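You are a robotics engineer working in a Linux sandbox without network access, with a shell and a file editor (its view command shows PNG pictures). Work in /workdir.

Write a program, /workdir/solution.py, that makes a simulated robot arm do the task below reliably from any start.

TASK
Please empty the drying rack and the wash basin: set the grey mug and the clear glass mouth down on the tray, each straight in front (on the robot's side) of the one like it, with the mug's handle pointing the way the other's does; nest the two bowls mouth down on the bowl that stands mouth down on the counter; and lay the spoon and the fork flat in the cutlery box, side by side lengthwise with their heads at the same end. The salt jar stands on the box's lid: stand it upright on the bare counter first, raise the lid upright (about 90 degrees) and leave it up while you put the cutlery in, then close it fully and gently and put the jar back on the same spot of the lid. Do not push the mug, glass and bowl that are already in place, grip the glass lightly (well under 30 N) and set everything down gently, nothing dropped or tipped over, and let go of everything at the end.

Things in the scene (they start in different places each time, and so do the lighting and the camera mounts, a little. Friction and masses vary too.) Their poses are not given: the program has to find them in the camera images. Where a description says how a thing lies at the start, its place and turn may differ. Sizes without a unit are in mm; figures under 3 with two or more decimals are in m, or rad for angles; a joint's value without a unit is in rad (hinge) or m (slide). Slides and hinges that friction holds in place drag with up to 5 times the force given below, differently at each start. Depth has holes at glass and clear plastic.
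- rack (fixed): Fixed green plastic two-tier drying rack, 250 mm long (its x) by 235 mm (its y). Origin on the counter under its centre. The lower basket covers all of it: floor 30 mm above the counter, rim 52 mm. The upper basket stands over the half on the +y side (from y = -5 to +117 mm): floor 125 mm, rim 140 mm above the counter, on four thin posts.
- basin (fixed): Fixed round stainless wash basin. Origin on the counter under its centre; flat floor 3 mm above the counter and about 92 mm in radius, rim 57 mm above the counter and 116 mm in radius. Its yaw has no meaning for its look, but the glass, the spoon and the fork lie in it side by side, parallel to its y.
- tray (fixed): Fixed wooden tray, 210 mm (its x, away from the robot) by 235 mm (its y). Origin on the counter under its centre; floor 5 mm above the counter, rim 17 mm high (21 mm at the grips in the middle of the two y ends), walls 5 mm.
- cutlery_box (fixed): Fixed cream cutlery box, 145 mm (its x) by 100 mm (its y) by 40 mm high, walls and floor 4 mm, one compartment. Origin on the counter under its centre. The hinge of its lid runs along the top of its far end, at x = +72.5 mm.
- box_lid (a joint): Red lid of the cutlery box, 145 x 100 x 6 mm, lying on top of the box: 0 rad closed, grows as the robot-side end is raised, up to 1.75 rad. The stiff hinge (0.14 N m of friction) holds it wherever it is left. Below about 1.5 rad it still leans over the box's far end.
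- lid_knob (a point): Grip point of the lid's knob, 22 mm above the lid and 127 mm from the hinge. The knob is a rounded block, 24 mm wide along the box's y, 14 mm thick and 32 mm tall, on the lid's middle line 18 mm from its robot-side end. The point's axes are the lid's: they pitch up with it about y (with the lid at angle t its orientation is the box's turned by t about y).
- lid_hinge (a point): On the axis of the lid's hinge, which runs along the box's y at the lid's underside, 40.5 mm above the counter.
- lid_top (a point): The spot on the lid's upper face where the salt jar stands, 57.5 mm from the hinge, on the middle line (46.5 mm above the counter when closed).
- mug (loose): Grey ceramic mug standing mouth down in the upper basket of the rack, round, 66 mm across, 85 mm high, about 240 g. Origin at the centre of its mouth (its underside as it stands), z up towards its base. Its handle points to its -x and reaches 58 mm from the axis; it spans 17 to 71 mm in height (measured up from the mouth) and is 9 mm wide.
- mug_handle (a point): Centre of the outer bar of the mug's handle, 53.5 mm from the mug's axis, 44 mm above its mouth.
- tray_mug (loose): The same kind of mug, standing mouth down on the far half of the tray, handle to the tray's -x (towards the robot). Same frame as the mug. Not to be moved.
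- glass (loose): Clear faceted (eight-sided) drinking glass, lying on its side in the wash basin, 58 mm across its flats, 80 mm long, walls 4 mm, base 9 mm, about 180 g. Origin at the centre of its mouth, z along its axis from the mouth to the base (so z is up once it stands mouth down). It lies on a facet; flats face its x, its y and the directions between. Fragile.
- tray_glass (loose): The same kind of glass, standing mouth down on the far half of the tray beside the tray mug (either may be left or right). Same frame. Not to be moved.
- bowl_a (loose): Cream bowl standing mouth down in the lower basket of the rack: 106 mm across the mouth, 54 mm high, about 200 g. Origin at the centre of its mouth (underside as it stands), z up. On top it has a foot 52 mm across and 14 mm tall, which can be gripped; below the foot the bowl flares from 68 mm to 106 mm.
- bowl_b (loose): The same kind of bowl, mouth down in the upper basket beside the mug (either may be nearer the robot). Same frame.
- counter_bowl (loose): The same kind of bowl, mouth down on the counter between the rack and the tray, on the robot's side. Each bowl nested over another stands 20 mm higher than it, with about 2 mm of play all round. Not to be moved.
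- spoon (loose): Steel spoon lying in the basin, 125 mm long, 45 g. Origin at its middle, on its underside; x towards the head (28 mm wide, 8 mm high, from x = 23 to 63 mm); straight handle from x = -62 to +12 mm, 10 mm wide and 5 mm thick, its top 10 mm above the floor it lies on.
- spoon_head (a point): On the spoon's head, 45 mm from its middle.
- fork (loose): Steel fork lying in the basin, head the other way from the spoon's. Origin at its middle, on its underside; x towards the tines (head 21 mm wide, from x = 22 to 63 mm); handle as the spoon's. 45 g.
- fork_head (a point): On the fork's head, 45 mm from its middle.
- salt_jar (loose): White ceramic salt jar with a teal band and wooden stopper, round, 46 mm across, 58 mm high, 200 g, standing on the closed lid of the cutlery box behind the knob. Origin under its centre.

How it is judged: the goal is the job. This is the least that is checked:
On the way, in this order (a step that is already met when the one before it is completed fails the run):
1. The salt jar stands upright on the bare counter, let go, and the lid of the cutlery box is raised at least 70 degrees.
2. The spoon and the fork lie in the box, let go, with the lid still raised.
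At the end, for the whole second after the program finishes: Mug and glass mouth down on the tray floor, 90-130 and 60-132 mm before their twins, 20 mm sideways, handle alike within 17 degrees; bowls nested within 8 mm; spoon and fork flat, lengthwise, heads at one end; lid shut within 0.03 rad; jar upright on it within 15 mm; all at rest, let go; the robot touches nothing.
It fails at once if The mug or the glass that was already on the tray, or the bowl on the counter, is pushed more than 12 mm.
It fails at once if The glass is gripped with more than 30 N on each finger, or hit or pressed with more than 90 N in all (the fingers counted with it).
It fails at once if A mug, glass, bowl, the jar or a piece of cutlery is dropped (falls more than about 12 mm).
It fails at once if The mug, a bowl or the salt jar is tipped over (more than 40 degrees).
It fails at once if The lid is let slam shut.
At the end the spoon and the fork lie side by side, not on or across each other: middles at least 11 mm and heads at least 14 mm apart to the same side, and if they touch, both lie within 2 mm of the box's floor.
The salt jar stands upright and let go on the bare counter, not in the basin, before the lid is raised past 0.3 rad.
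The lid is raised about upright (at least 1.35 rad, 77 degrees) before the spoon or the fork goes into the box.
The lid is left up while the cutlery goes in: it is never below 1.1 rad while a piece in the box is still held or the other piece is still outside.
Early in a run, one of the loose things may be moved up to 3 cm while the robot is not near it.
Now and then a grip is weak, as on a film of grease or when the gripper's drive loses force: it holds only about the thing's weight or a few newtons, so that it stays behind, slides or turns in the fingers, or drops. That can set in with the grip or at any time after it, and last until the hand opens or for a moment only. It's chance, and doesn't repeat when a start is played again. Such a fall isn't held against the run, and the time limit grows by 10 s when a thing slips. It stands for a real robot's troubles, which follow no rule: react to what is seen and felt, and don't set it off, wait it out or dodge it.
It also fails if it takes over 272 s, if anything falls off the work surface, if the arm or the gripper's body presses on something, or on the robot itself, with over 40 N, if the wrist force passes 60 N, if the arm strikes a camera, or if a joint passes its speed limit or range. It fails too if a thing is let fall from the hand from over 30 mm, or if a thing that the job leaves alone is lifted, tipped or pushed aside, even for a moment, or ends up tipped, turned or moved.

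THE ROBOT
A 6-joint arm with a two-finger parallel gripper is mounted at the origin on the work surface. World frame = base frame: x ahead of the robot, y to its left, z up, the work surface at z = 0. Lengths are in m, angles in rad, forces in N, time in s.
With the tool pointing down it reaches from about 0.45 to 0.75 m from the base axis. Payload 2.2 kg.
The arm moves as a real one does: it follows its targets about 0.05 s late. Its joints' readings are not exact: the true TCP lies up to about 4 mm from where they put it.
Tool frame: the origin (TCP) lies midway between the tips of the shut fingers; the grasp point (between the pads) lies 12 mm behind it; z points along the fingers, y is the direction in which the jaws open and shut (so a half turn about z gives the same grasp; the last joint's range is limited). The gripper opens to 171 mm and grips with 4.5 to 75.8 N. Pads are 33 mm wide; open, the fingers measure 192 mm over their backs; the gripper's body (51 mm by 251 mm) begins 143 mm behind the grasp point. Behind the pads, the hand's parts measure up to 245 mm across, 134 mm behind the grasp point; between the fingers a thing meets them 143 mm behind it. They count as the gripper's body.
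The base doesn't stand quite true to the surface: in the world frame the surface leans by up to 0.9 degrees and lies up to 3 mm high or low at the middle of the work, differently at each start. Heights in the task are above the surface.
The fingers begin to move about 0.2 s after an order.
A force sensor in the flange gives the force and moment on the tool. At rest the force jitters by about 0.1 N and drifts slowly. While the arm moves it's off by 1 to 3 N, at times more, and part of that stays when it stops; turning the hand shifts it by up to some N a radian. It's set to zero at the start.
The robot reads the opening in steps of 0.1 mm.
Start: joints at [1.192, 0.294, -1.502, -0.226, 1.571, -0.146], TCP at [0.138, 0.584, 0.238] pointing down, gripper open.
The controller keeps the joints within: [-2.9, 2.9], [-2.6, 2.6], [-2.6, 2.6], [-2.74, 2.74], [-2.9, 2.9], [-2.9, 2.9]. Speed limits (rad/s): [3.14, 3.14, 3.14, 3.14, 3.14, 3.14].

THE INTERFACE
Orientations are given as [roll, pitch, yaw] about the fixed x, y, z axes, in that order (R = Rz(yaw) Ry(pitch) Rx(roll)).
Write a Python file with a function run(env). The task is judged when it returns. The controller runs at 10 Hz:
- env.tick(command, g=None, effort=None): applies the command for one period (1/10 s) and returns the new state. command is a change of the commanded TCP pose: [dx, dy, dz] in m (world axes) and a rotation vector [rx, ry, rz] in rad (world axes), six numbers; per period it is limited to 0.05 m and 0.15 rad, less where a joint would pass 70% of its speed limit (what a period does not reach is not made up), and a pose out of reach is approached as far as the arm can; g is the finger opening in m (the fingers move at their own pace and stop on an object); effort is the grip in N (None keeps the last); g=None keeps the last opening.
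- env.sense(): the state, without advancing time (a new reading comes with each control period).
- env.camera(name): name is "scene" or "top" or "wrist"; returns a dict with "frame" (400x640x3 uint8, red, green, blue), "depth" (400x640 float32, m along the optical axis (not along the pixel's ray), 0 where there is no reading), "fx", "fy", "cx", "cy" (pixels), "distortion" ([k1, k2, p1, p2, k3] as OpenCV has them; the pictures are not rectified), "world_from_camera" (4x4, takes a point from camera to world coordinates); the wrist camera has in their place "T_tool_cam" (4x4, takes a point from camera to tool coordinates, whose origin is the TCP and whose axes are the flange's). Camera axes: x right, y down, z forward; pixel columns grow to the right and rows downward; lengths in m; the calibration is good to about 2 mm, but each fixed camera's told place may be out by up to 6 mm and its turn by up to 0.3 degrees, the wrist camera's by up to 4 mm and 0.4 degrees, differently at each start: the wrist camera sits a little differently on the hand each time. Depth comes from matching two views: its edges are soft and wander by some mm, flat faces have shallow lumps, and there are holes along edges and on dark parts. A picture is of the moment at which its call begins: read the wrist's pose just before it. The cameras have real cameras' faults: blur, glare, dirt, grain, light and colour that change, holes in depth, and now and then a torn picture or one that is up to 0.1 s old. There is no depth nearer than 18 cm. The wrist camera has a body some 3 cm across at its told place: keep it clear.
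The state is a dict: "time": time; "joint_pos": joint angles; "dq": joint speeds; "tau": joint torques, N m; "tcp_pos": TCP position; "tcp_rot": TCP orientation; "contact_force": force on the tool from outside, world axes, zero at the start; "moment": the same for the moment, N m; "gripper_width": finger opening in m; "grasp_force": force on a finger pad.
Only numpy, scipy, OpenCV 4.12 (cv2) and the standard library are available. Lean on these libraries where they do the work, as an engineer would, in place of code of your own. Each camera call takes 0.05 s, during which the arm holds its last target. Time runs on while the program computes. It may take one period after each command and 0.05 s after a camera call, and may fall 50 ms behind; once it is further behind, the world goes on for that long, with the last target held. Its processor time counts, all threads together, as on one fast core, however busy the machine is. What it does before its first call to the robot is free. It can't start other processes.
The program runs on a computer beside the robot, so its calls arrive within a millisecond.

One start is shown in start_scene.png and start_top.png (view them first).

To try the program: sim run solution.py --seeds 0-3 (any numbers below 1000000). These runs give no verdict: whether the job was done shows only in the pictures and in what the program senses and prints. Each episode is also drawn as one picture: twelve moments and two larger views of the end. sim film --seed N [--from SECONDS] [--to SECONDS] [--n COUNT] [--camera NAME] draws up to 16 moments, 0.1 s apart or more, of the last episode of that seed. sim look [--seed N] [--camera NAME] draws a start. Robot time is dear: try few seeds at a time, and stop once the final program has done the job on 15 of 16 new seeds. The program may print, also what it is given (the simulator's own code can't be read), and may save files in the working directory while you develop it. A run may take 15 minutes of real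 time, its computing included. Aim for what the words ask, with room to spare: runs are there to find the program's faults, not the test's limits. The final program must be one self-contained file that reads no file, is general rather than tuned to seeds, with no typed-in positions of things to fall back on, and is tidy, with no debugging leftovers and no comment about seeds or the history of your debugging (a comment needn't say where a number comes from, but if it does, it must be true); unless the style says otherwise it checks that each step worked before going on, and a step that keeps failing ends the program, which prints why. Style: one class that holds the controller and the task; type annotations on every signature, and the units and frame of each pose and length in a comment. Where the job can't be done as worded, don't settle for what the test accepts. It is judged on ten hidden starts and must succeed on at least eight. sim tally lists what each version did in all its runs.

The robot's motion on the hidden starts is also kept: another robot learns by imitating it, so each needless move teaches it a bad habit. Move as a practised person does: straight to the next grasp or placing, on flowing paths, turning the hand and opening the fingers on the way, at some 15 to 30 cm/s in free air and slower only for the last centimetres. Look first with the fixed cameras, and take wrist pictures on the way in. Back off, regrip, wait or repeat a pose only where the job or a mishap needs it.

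View /workdir/start_scene.png

View /workdir/start_top.png

```bash
cd /workdir; ls -la; sim --help; sim run --help; sim film --help; sim look --help; nproc; python3 -V; python3 -c "import matplotlib"
```

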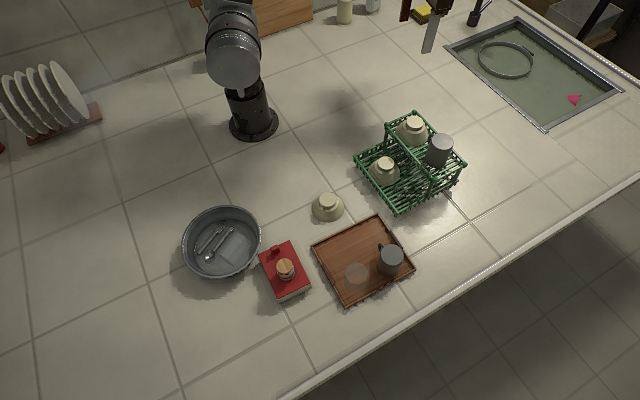

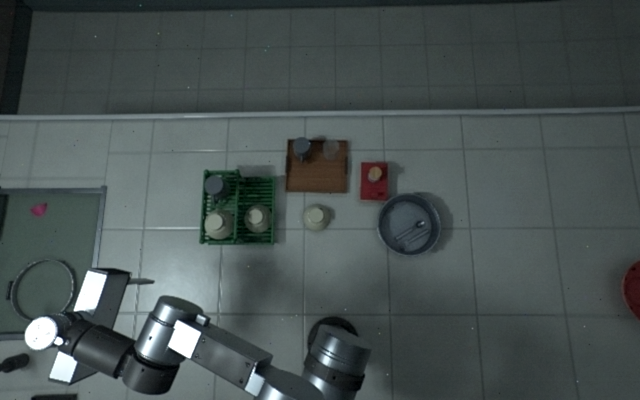

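```text
total 632
drwxr-xr-x  3 agent agent   4096 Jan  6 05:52 .
drwxr-xr-x 23 root  root    4096 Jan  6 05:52 ..
drwxr-xr-x  2 agent agent   4096 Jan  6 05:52 pics
-rw-r--r--  1 agent agent 341531 Jan  1  1970 start_scene.png
-rw-r--r--  1 agent agent 287526 Jan  1  1970 start_top.png
usage: sim [-h] {run,look,film,tally} ...

positional arguments:
  {run,look,film,tally}

options:
  -h, --help            show this help message and exit
usage: sim run [-h] [--seeds SEEDS] [--film] program

positional arguments:
  program

options:
  -h, --help     show this help message and exit
  --seeds SEEDS
  --film
usage: sim film [-h] [--seed SEED] [--from START] [--to STOP] [--n N]
                [--camera CAMERA]

options:
  -h, --help       show this help message and exit
  --seed SEED
  --from START
  --to STOP
  --n N
  --camera CAMERA
usage: sim look [-h] [--seed SEED] [--camera CAMERA]

options:
  -h, --help       show this help message and exit
  --seed SEED
  --camera CAMERA
4
Python 3.13.15
Traceback (most recent call last):
  File "<string>", line 1, in <module>
    import matplotlib
ModuleNotFoundError: No module named 'matplotlib'
```

```bash
cd /workdir; mkdir -p d; cat > p0.py <<'E'
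import numpy as np, pickle, time, os
def run(env):
    s=env.sense(); print(s)
    out={'s':s}
    for n in ('scene','top','wrist'):
        out[n]=[env.camera(n) for _ in range(3)]
        c=out[n][0]; print(n,{k:(np.round(v,4).tolist()) for k,v in c.items() if k not in('frame','depth')})
    print(os.getcwd(), [a for a in dir(env) if not a.startswith('_')])
    pickle.dump(out,open('d/start_%d.pkl'%int(abs(out['top'][0]['world_from_camera'][0][3])*1e6),'wb'))
E
time sim run p0.py --seeds 0-5; ls -lt d pics
```

```text
seed 0: ran (1.75 s)
  peaks (forces smoothed over 0.04 s; joint_speed as a share of its limit): {'wrist_N': 0.1, 'joint_speed': 0.0}
  printed:
    {'time': 0.0, 'joint_pos': array([ 1.19163472,  0.29433478, -1.5023962 , -0.22034839,  1.5708872 ,
           -0.14631419]), 'dq': array([-2.53981640e-03, -2.80308406e-04, -5.60648321e-05, -7.44609866e-04,
           -2.33897403e-03, -2.71301012e-04]), 'tau': array([-3.48481660e-02, -4.65377909e+01,  3.03192915e+01, -6.32939262e+00,
           -4.03137489e-02,  4.96534855e-03]), 'tcp_pos': array([0.13779447, 0.58217296, 0.2372072 ]), 'tcp_rot': array([-3.14068831,  0.00551332,  1.33795115]), 'contact_force': array([0., 0., 0.]), 'moment': array([-4.83649169e-05, -6.80509832e-04,  4.11647475e-04]), 'grasp_force': 0.0, 'gripper_width': 0.171392}
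    scene {'fx': 359.5, 'fy': 359.1111, 'cx': 327.5389, 'cy': 200.0, 'distortion': [-0.0546, 0.0642, 0.0003, -0.0, -0.0207], 'world_from_camera': [[0.5074, 0.7553, -0.4148, 0.93], [0.8617, -0.4394, 0.2539, -0.2331], [0.0095, -0.4862, -0.8738, 1.0115], [0.0, 0.0, 0.0, 1.0]]}
    top {'fx': 352.7333, 'fy': 352.7333, 'cx': 319.5, 'cy': 199.5, 'distortion': [-0.05, 0.06, 0.0, 0.0, 0.0], 'world_from_camera': [[-0.0235, -0.9751, 0.2204, 0.2522], [-0.9997, 0.0253, 0.0051, 0.0052], [-0.0106, -0.2202, -0.9754, 1.3038], [0.0, 0.0, 0.0, 1.0]]}
    wrist {'fx': 357.3556, 'fy': 359.7667, 'cx': 319.5, 'cy': 199.5, 'distortion': [-0.0654, 0.06, 0.0, 0.0, 0.0], 'T_tool_cam': [[-0.0005, -0.9735, -0.2286, 0.0818], [1.0, -0.0006, 0.0003, -0.0217], [-0.0004, -0.2286, 0.9735, -0.2377], [0.0, 0.0, 0.0, 1.0]]}
    /workdir ['IKError', 'camera', 'sense', 'tick']
seed 1: ran (1.75 s)
  peaks (forces smoothed over 0.04 s; joint_speed as a share of its limit): {'wrist_N': 0.11, 'joint_speed': 0.0}
  printed:
    {'time': 0.0, 'joint_pos': array([ 1.19186993,  0.30211903, -1.50240047, -0.22039932,  1.5709769 ,
           -0.14629714]), 'dq': array([-2.75587969e-03, -5.33857978e-05, -2.07946723e-04, -7.33311483e-04,
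           -9.87008244e-04,  5.40155713e-04]), 'tau': array([-5.25876313e-01, -4.34207177e+01,  3.03726587e+01, -6.28381666e+00,
           -5.35916386e-02,  1.14937022e-02]), 'tcp_pos': array([0.13739371, 0.58161974, 0.23261179]), 'tcp_rot': array([-3.1394716 ,  0.0131552 ,  1.33817981]), 'contact_force': array([0., 0., 0.]), 'moment': array([0.0078875 , 0.00525803, 0.0029721 ]), 'grasp_force': 0.0, 'gripper_width': 0.171392}
    scene {'fx': 359.5, 'fy': 359.1111, 'cx': 327.5389, 'cy': 200.0, 'distortion': [-0.0546, 0.0642, 0.0003, -0.0, -0.0207], 'world_from_camera': [[0.5459, 0.7163, -0.4346, 0.9446], [0.8378, -0.4675, 0.2819, -0.2453], [-0.0013, -0.518, -0.8554, 0.9675], [0.0, 0.0, 0.0, 1.0]]}
    top {'fx': 352.7333, 'fy': 352.7333, 'cx': 319.5, 'cy': 199.5, 'distortion': [-0.05, 0.06, 0.0, 0.0, 0.0], 'world_from_camera': [[-0.038, -0.9757, 0.2157, 0.2508], [-0.9992, 0.0389, 0.0001, 0.0277], [-0.0085, -0.2155, -0.9765, 1.3254], [0.0, 0.0, 0.0, 1.0]]}
    wrist {'fx': 357.3556, 'fy': 359.7667, 'cx': 319.5, 'cy': 199.5, 'distortion': [-0.0654, 0.06, 0.0, 0.0, 0.0], 'T_tool_cam': [[-0.0005, -0.9735, -0.2286, 0.0818], [1.0, -0.0006, 0.0003, -0.0217], [-0.0004, -0.2286, 0.9735, -0.2377], [0.0, 0.0, 0.0, 1.0]]}
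    /workdir ['IKError', 'camera', 'sense', 'tick']
seed 2: ran (1.75 s)
  peaks (forces smoothed over 0.04 s; joint_speed as a share of its limit): {'wrist_N': 0.1, 'joint_speed': 0.0}
  printed:
    {'time': 0.0, 'joint_pos': array([ 1.1916165 ,  0.2943413 , -1.5024009 , -0.22035613,  1.57086343,
           -0.1462909 ]), 'dq': array([-0.00303207, -0.00048636,  0.00076762, -0.00089572, -0.00171931,
           -0.00034661]), 'tau': array([ 1.04955568e-01, -4.66835350e+01,  3.02957038e+01, -6.32203499e+00,
           -3.26358503e-02, -8.83446391e-03]), 'tcp_pos': array([0.13781214, 0.58216778, 0.2372027 ]), 'tcp_rot': array([-3.14071144,  0.00552025,  1.33790965]), 'contact_force': array([0., 0., 0.]), 'moment': array([-0.00012108,  0.00114588,  0.0008641 ]), 'grasp_force': 0.0, 'gripper_width': 0.171392}
    scene {'fx': 359.5, 'fy': 359.1111, 'cx': 327.5389, 'cy': 200.0, 'distortion': [-0.0546, 0.0642, 0.0003, -0.0, -0.0207], 'world_from_camera': [[0.4931, 0.7614, -0.4208, 0.9465], [0.87, -0.4311, 0.2395, -0.2288], [0.001, -0.4841, -0.875, 0.9948], [0.0, 0.0, 0.0, 1.0]]}
    top {'fx': 352.7333, 'fy': 352.7333, 'cx': 319.5, 'cy': 199.5, 'distortion': [-0.05, 0.06, 0.0, 0.0, 0.0], 'world_from_camera': [[-0.0919, -0.9697, 0.2264, 0.2423], [-0.9957, 0.0913, -0.0131, 0.0298], [-0.0079, -0.2266, -0.974, 1.3263], [0.0, 0.0, 0.0, 1.0]]}
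    wrist {'fx': 357.3556, 'fy': 359.7667, 'cx': 319.5, 'cy': 199.5, 'distortion': [-0.0654, 0.06, 0.0, 0.0, 0.0], 'T_tool_cam': [[-0.0005, -0.9735, -0.2286, 0.0818], [1.0, -0.0006, 0.0003, -0.0217], [-0.0004, -0.2286, 0.9735, -0.2377], [0.0, 0.0, 0.0, 1.0]]}
    /workdir ['IKError', 'camera', 'sense', 'tick']
seed 3: ran (1.75 s)
  peaks (forces smoothed over 0.04 s; joint_speed as a share of its limit): {'wrist_N': 0.14, 'joint_speed': 0.0}
  printed:
    {'time': 0.0, 'joint_pos': array([ 1.19145609,  0.29434174, -1.51241415, -0.22032155,  1.57075896,
           -0.14629889]), 'dq': array([-2.70228731e-03,  1.39468932e-04,  4.10608693e-04, -2.13098510e-04,
           -1.08684382e-03, -4.40576944e-05]), 'tau': array([ 7.32947799e-01, -4.66228652e+01,  2.78044130e+01, -6.24187728e+00,
            1.45476732e-02, -1.73222624e-03]), 'tcp_pos': array([0.13650226, 0.578536  , 0.23220216]), 'tcp_rot': array([-3.13934977,  0.01547639,  1.33777263]), 'contact_force': array([0., 0., 0.]), 'moment': array([-0.00620939,  0.00097256,  0.00473357]), 'grasp_force': 0.0, 'gripper_width': 0.171392}
    scene {'fx': 359.5, 'fy': 359.1111, 'cx': 327.5389, 'cy': 200.0, 'distortion': [-0.0546, 0.0642, 0.0003, -0.0, -0.0207], 'world_from_camera': [[0.5062, 0.7599, -0.4078, 0.9334], [0.8624, -0.4419, 0.247, -0.2382], [0.0075, -0.4767, -0.879, 1.001], [0.0, 0.0, 0.0, 1.0]]}
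    top {'fx': 352.7333, 'fy': 352.7333, 'cx': 319.5, 'cy': 199.5, 'distortion': [-0.05, 0.06, 0.0, 0.0, 0.0], 'world_from_camera': [[0.0231, -0.9774, 0.2102, 0.2391], [-0.9997, -0.0207, 0.0136, 0.0211], [-0.009, -0.2104, -0.9776, 1.3221], [0.0, 0.0, 0.0, 1.0]]}
    wrist {'fx': 357.3556, 'fy': 359.7667, 'cx': 319.5, 'cy': 199.5, 'distortion': [-0.0654, 0.06, 0.0, 0.0, 0.0], 'T_tool_cam': [[-0.0005, -0.9735, -0.2286, 0.0818], [1.0, -0.0006, 0.0003, -0.0217], [-0.0004, -0.2286, 0.9735, -0.2377], [0.0, 0.0, 0.0, 1.0]]}
    /workdir ['IKError', 'camera', 'sense', 'tick']
seed 4: ran (1.75 s)
  peaks (forces smoothed over 0.04 s; joint_speed as a share of its limit): {'wrist_N': 0.09, 'joint_speed': 0.0}
  printed:
    {'time': 0.0, 'joint_pos': array([ 1.19179088,  0.29434053, -1.50240409, -0.22031338,  1.57095151,
           -0.14630065]), 'dq': array([-2.87259694e-03,  7.00794170e-05,  6.52816769e-04, -5.98002513e-04,
           -2.07127994e-03,  7.29212710e-05]), 'tau': array([-3.28279389e-01, -4.60388613e+01,  3.04153506e+01, -6.35892738e+00,
           -5.76354599e-02, -6.71996323e-03]), 'tcp_pos': array([0.13767916, 0.58218841, 0.23719213]), 'tcp_rot': array([-3.14061766,  0.00555209,  1.3380938 ]), 'contact_force': array([0., 0., 0.]), 'moment': array([ 0.0011015 , -0.00206017,  0.00964057]), 'grasp_force': 0.0, 'gripper_width': 0.171392}
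    scene {'fx': 359.5, 'fy': 359.1111, 'cx': 327.5389, 'cy': 200.0, 'distortion': [-0.0546, 0.0642, 0.0003, -0.0, -0.0207], 'world_from_camera': [[0.4976, 0.7407, -0.4514, 0.9547], [0.8673, -0.4325, 0.2464, -0.2062], [-0.0127, -0.5142, -0.8576, 0.9975], [0.0, 0.0, 0.0, 1.0]]}
    top {'fx': 352.7333, 'fy': 352.7333, 'cx': 319.5, 'cy': 199.5, 'distortion': [-0.05, 0.06, 0.0, 0.0, 0.0], 'world_from_camera': [[0.0795, -0.9723, 0.2196, 0.2471], [-0.9968, -0.0789, 0.0117, 0.0171], [0.006, -0.2198, -0.9755, 1.331], [0.0, 0.0, 0.0, 1.0]]}
    wrist {'fx': 357.3556, 'fy': 359.7667, 'cx': 319.5, 'cy': 199.5, 'distortion': [-0.0654, 0.06, 0.0, 0.0, 0.0], 'T_tool_cam': [[-0.0005, -0.9735, -0.2286, 0.0818], [1.0, -0.0006, 0.0003, -0.0217], [-0.0004, -0.2286, 0.9735, -0.2377], [0.0, 0.0, 0.0, 1.0]]}
    /workdir ['IKError', 'camera', 'sense', 'tick']
seed 5: ran (1.75 s)
  peaks (forces smoothed over 0.04 s; joint_speed as a share of its limit): {'wrist_N': 0.33, 'joint_speed': 0.0}
  printed:
    {'time': 0.0, 'joint_pos': array([ 1.19168748,  0.30219935, -1.51232316, -0.22034415,  1.57090001,
           -0.14630851]), 'dq': array([-0.00339551,  0.00541464, -0.00677999,  0.00361236, -0.0016527 ,
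            0.00013217]), 'tau': array([ 3.03417805e-03, -4.38591773e+01,  2.75018044e+01, -6.29727233e+00,
           -5.80873994e-02,  5.78291462e-03]), 'tcp_pos': array([0.1360829 , 0.577972  , 0.22763474]), 'tcp_rot': array([-3.13808067,  0.02311706,  1.33803537]), 'contact_force': array([0., 0., 0.]), 'moment': array([-0.00927799, -0.00326317, -0.00079154]), 'grasp_force': 0.0, 'gripper_width': 0.171392}
    scene {'fx': 359.5, 'fy': 359.1111, 'cx': 327.5389, 'cy': 200.0, 'distortion': [-0.0546, 0.0642, 0.0003, -0.0, -0.0207], 'world_from_camera': [[0.5181, 0.7499, -0.4114, 0.9364], [0.8551, -0.4432, 0.269, -0.2497], [0.0194, -0.4912, -0.8708, 0.9925], [0.0, 0.0, 0.0, 1.0]]}
    top {'fx': 352.7333, 'fy': 352.7333, 'cx': 319.5, 'cy': 199.5, 'distortion': [-0.05, 0.06, 0.0, 0.0, 0.0], 'world_from_camera': [[-0.0971, -0.9714, 0.2169, 0.2446], [-0.9951, 0.0983, -0.0057, 0.0216], [-0.0158, -0.2164, -0.9762, 1.3125], [0.0, 0.0, 0.0, 1.0]]}
    wrist {'fx': 357.3556, 'fy': 359.7667, 'cx': 319.5, 'cy': 199.5, 'distortion': [-0.0654, 0.06, 0.0, 0.0, 0.0], 'T_tool_cam': [[-0.0005, -0.9735, -0.2286, 0.0818], [1.0, -0.0006, 0.0003, -0.0217], [-0.0004, -0.2286, 0.9735, -0.2377], [0.0, 0.0, 0.0, 1.0]]}
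    /workdir ['IKError', 'camera', 'sense', 'tick']
6 run
d:
total 94536
-rw-r--r-- 1 agent agent 16132306 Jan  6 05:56 start_244640.pkl
-rw-r--r-- 1 agent agent 16132306 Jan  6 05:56 start_247089.pkl
-rw-r--r-- 1 agent agent 16132306 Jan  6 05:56 start_242250.pkl
-rw-r--r-- 1 agent agent 16132306 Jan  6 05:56 start_239050.pkl
-rw-r--r-- 1 agent agent 16132306 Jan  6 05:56 start_252166.pkl
-rw-r--r-- 1 agent agent 16132306 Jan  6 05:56 start_250771.pkl

pics:
total 0

real	0m26.225s
user	0m0.033s
sys	0m0.019s
```

```bash
cd /workdir/d; mv start_252166.pkl s0.pkl; mv start_250771.pkl s1.pkl; mv start_242250.pkl s2.pkl; mv start_239050.pkl s3.pkl; mv start_247089.pkl s4.pkl; mv start_244640.pkl s5.pkl; cd ..
cat > v.py <<'E'
import numpy as np, cv2, pickle
def K(c): return np.array([[c['fx'],0,c['cx']],[0,c['fy'],c['cy']],[0,0,1]])
def cloud(c,T=None):
    T=np.array(c['world_from_camera']) if T is None else T
    u,v=np.meshgrid(np.arange(640.),np.arange(400.))
    n=cv2.undistortPoints(np.stack([u,v],-1).reshape(-1,1,2),K(c),np.array(c['distortion'])).reshape(400,640,2)
    p=np.dstack([n,np.ones((400,640))])*c['depth'][...,None]
    return p@T[:3,:3].T+T[:3,3]
def proj(c,P,T=None):
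    T=np.array(c['world_from_camera']) if T is None else T
    q=(P.reshape(-1,3)-T[:3,3])@T[:3,:3]
    return cv2.projectPoints(q,np.zeros(3),np.zeros(3),K(c),np.array(c['distortion']))[0].reshape(P.shape[:-1]+(2,)).astype(np.float32)
def ortho(c,img,z=0.02,inter=cv2.INTER_CUBIC):
    x,y=np.meshgrid(np.arange(.82,.28,-.001),np.arange(.5,-.5,-.001),indexing='ij')
    return cv2.remap(img,proj(c,np.dstack([x,y,x*0+z])),None,inter)
def hm(c,T=None,top=.22):
    z=cloud(c,T)[...,2]; im=cv2.applyColorMap(np.clip((z+.02)/(top+.02)*255,0,255).astype(np.uint8),cv2.COLORMAP_TURBO); im[c['depth']==0]=0; return im
if __name__=='__main__':
  for a,ss in enumerate([(0,1,2),(3,4,5)]):
    rows=[]
    for s in ss:
        d=pickle.load(open(f'd/s{s}.pkl','rb'))
        rows.append(np.hstack([ortho(d[n][0],d[n][0]['frame'][...,::-1].copy()) for n in('top','scene')]))
    cv2.imwrite(f'd/o{a}.png',np.vstack(rows))
  rows=[]
  for s in (0,1,2):
        d=pickle.load(open(f'd/s{s}.pkl','rb'))
        rows.append(np.hstack([ortho(d[n][0],hm(d[n][0]),inter=0) for n in('top','scene')]))
  cv2.imwrite(f'd/o2.png',np.vstack(rows))
  c=d['wrist'][0]; cv2.imwrite('d/w.png',np.hstack([c['frame'][...,::-1],cv2.applyColorMap((c['depth']*400).clip(0,255).astype(np.uint8),20)]))
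E
python3 v.py
```

View /workdir/d/o0.png

View /workdir/d/o1.png

View /workdir/d/o2.png

View /workdir/d/w.png

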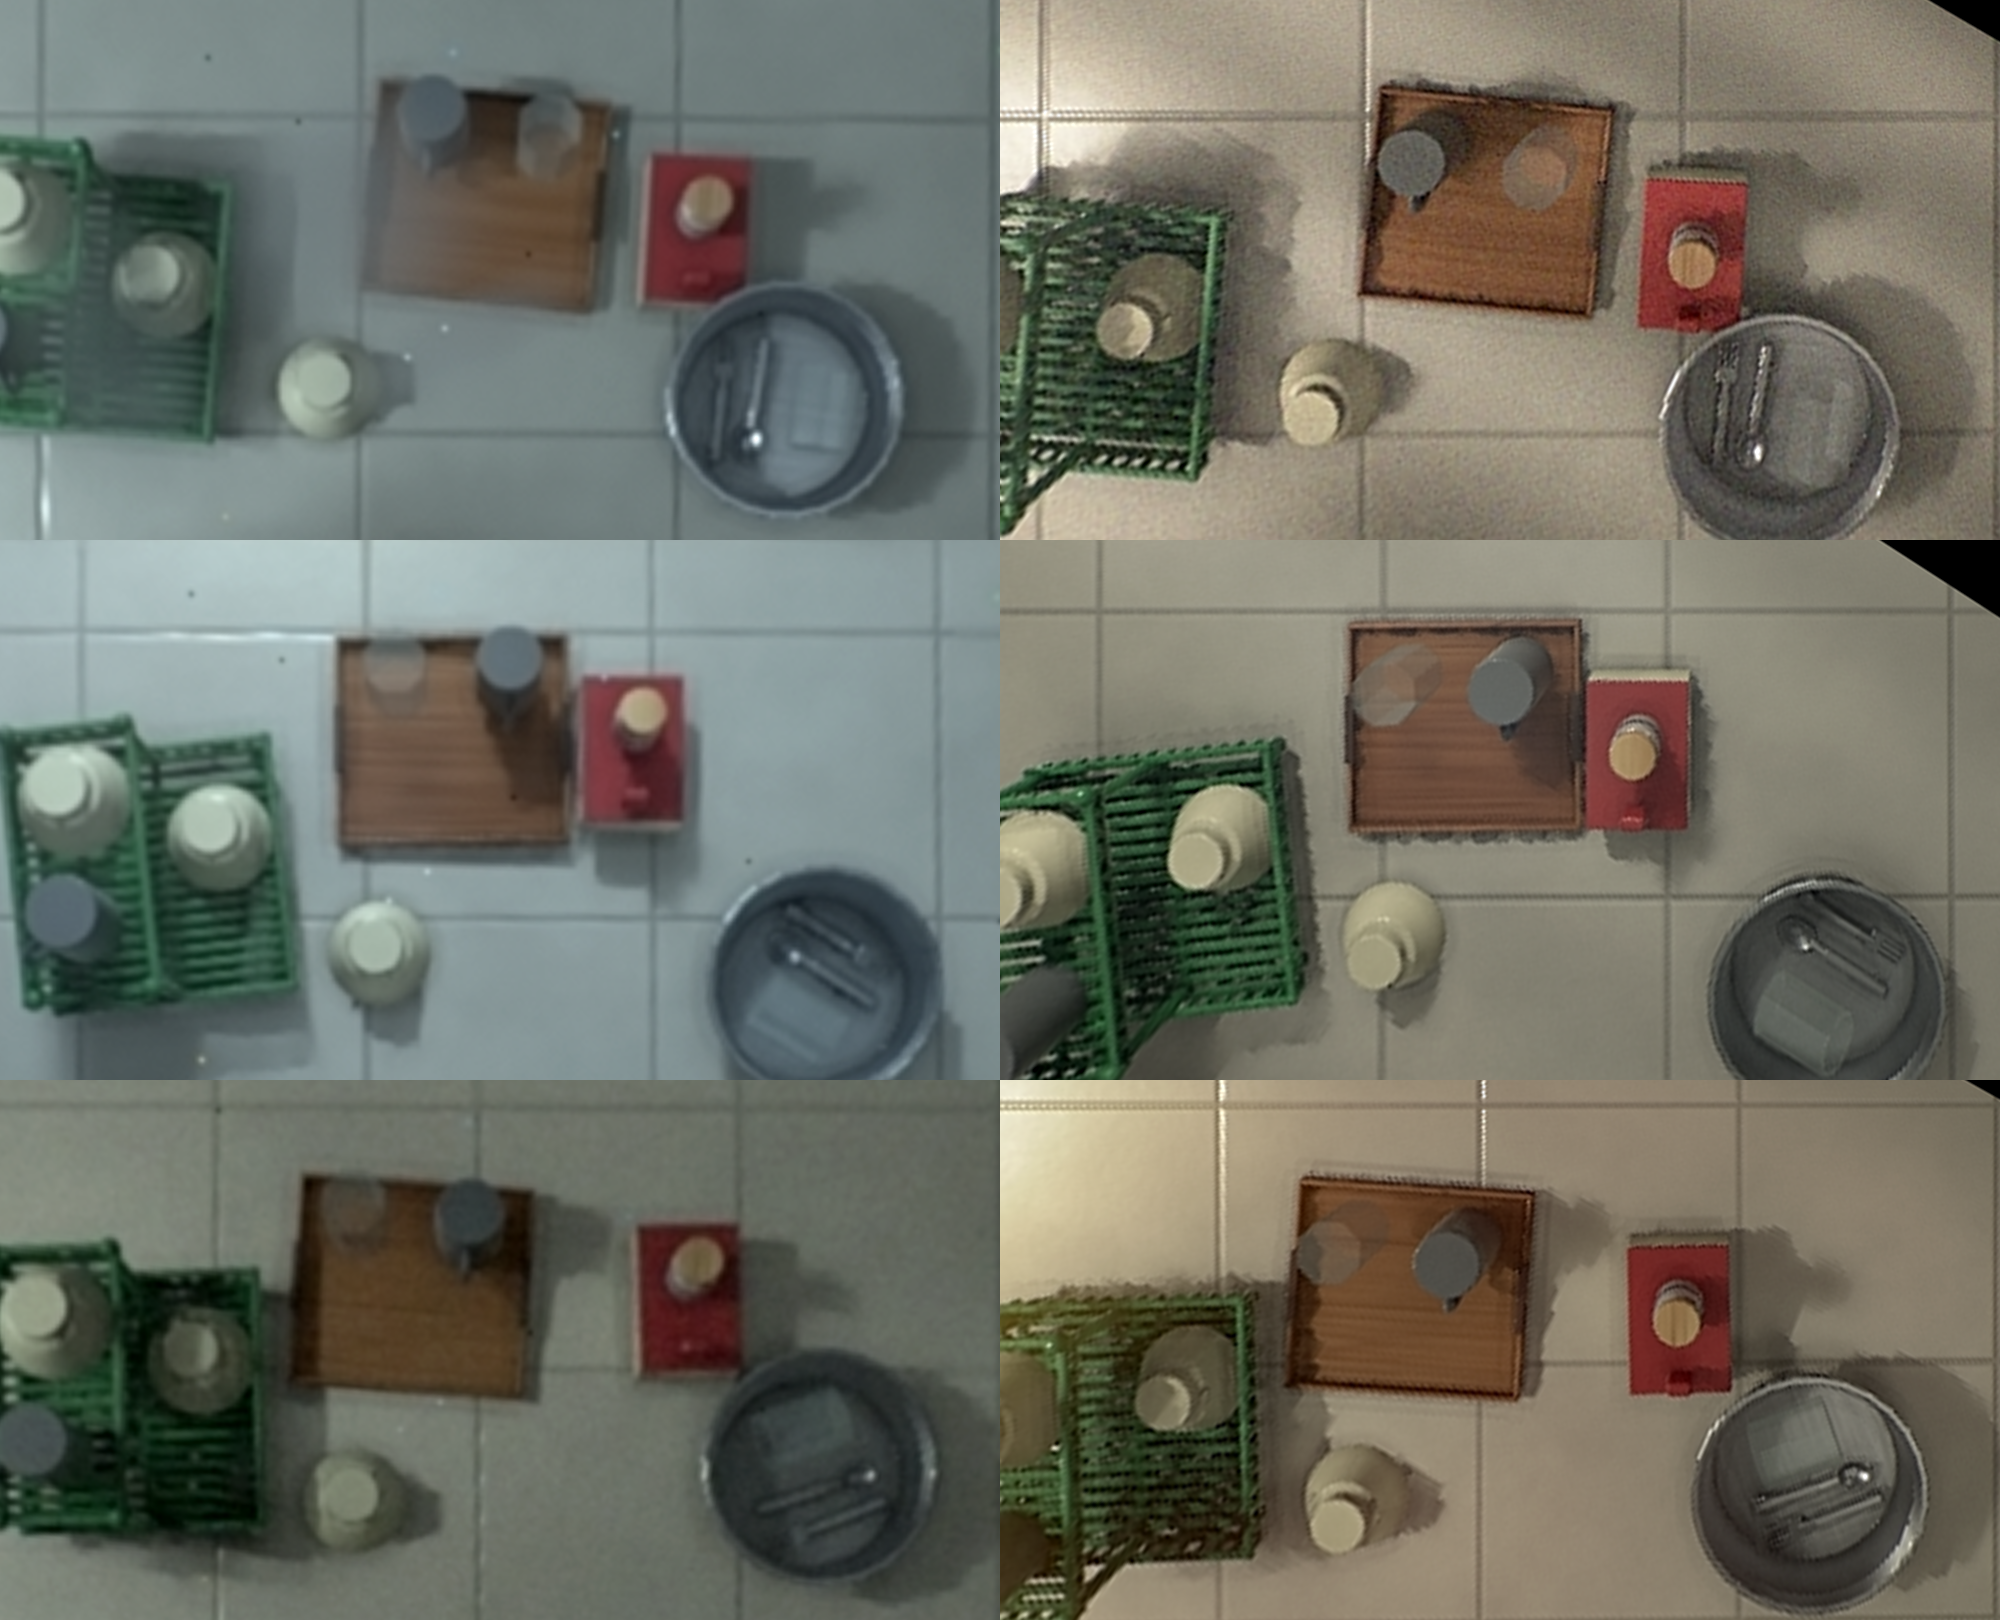

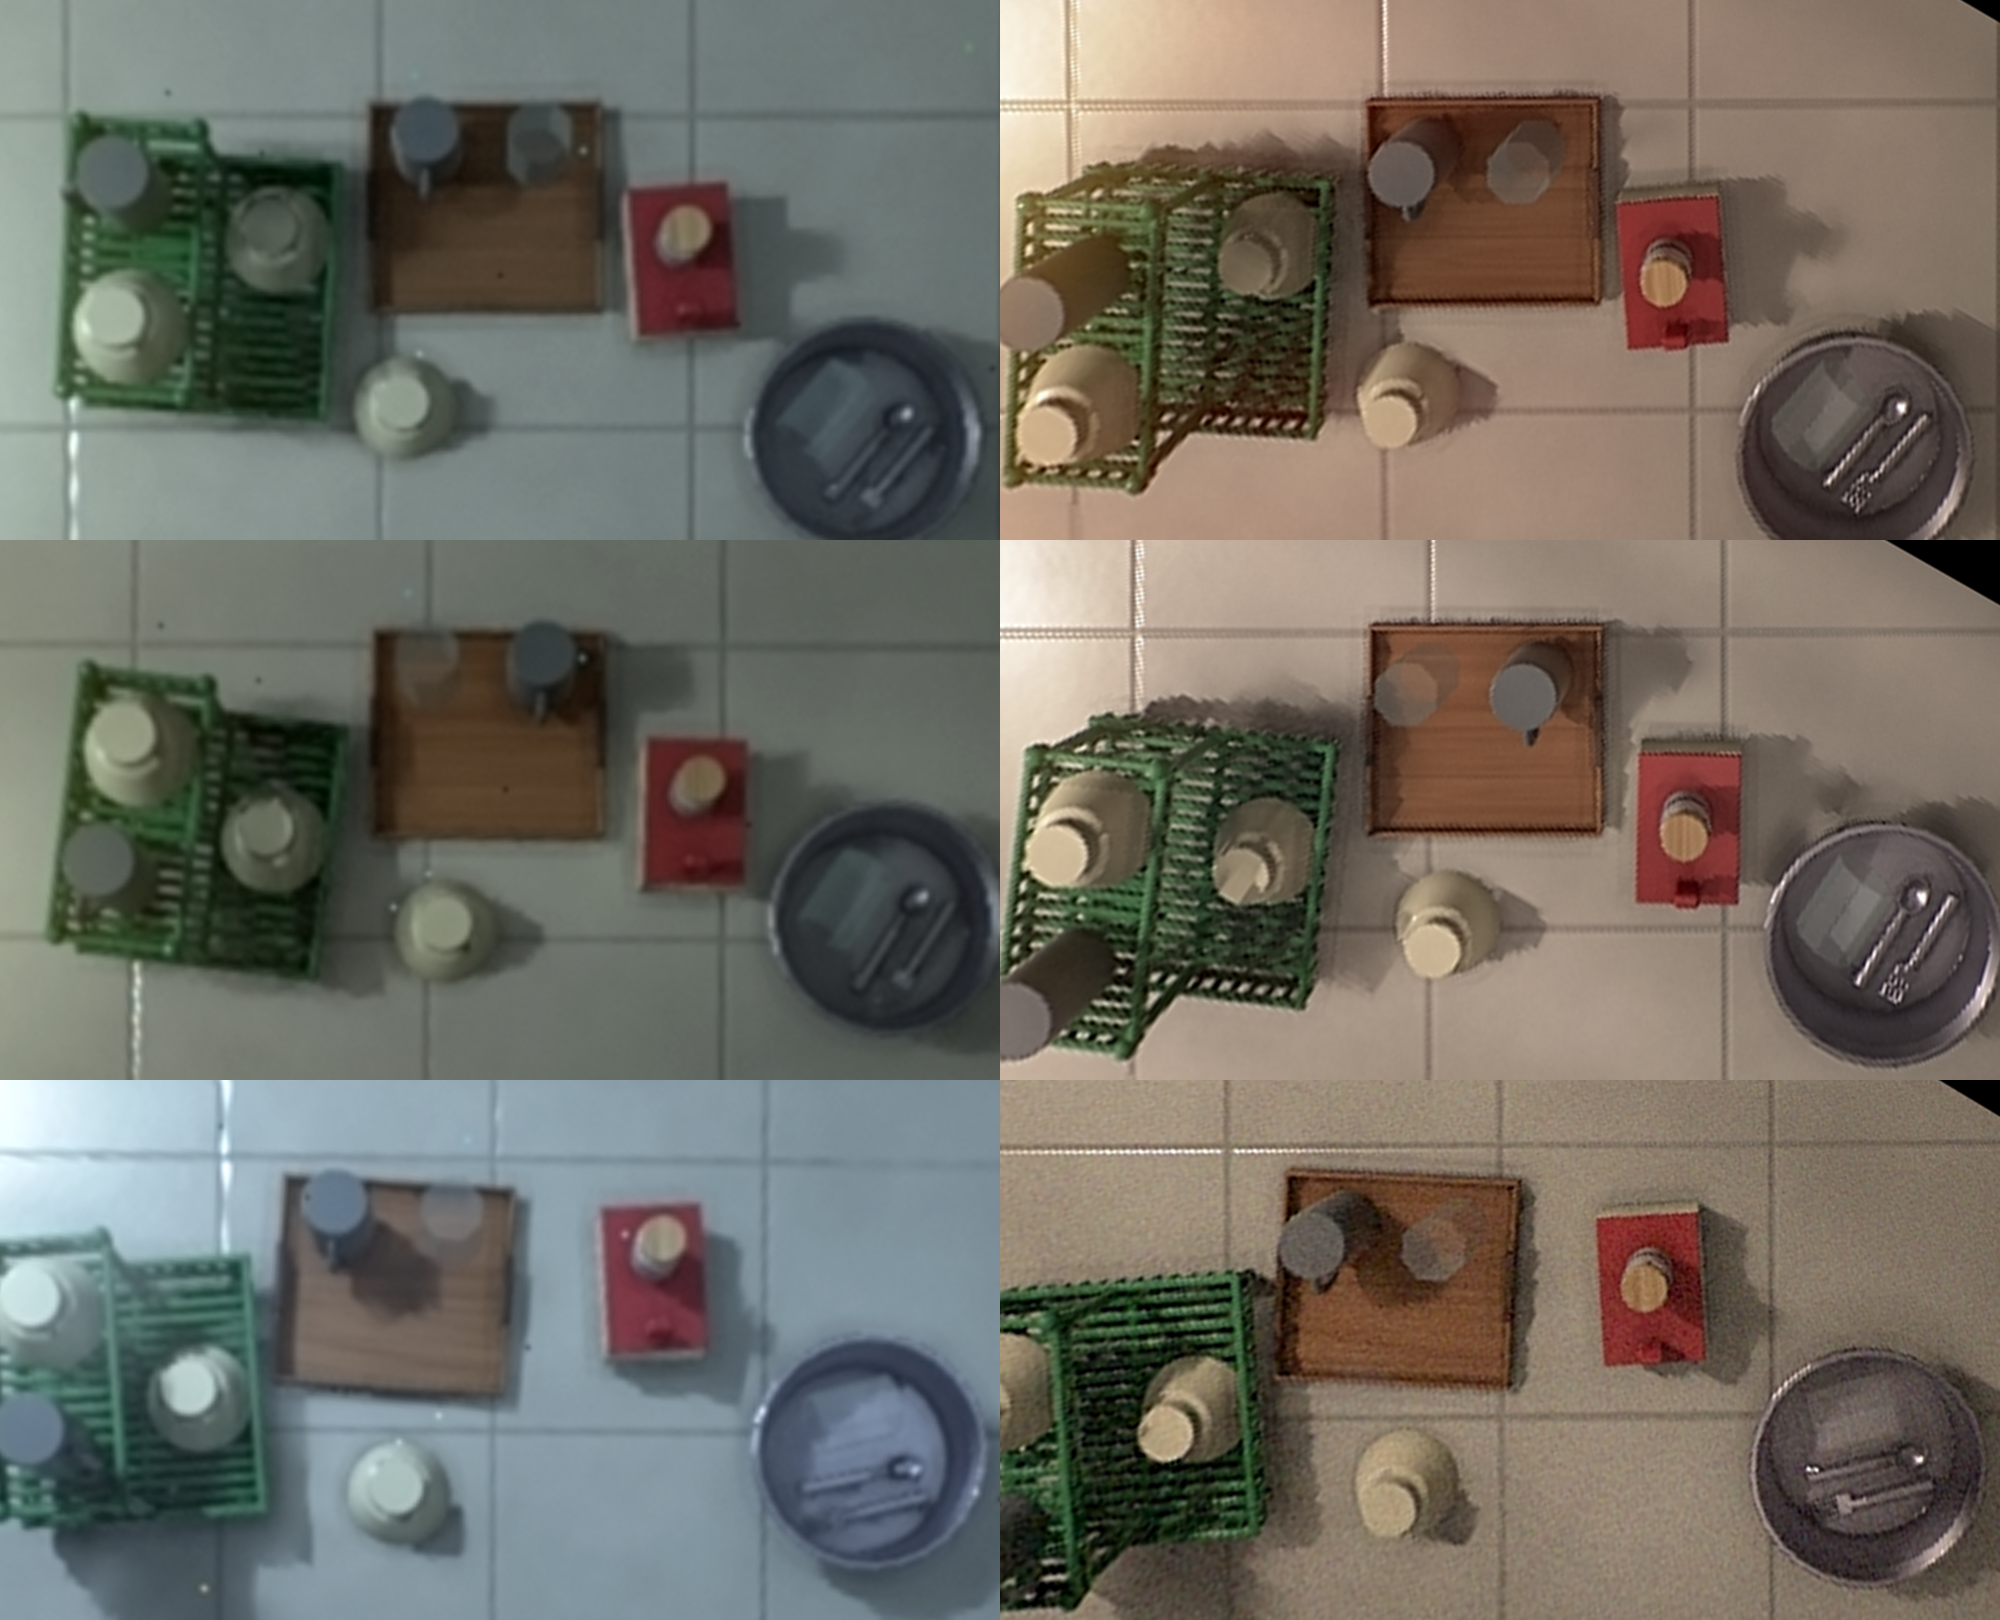

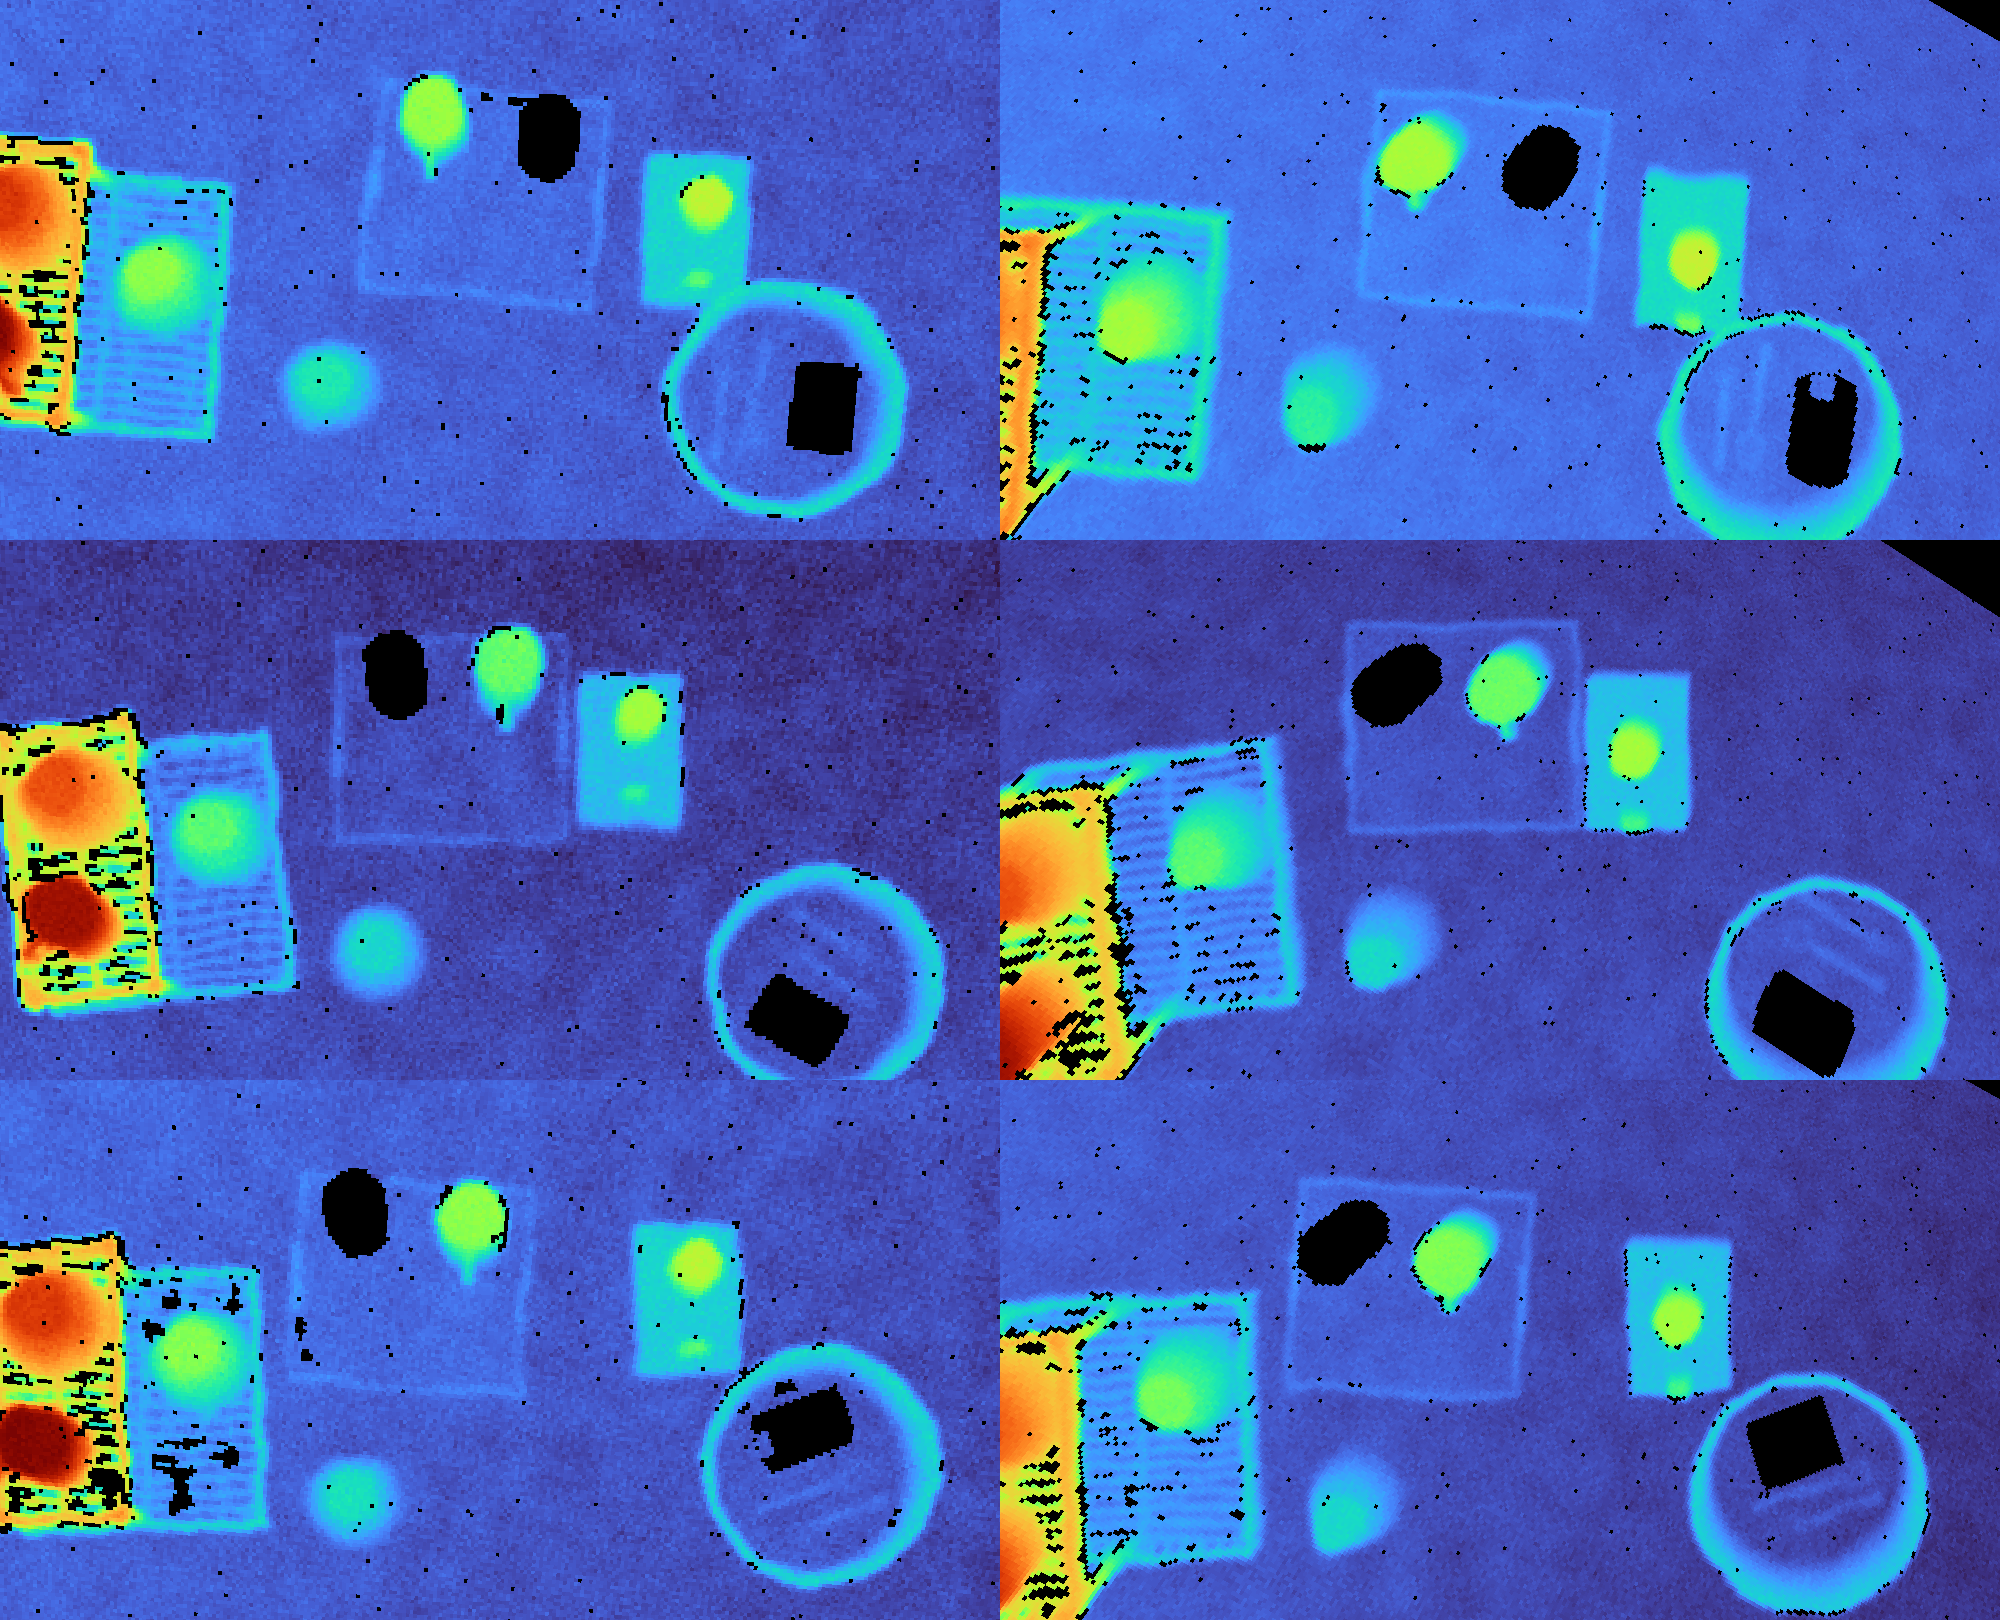

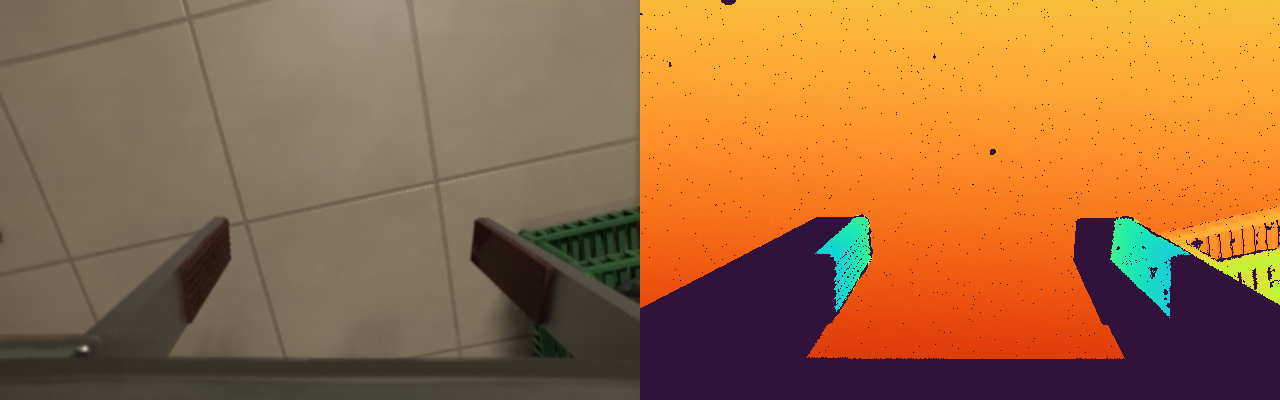

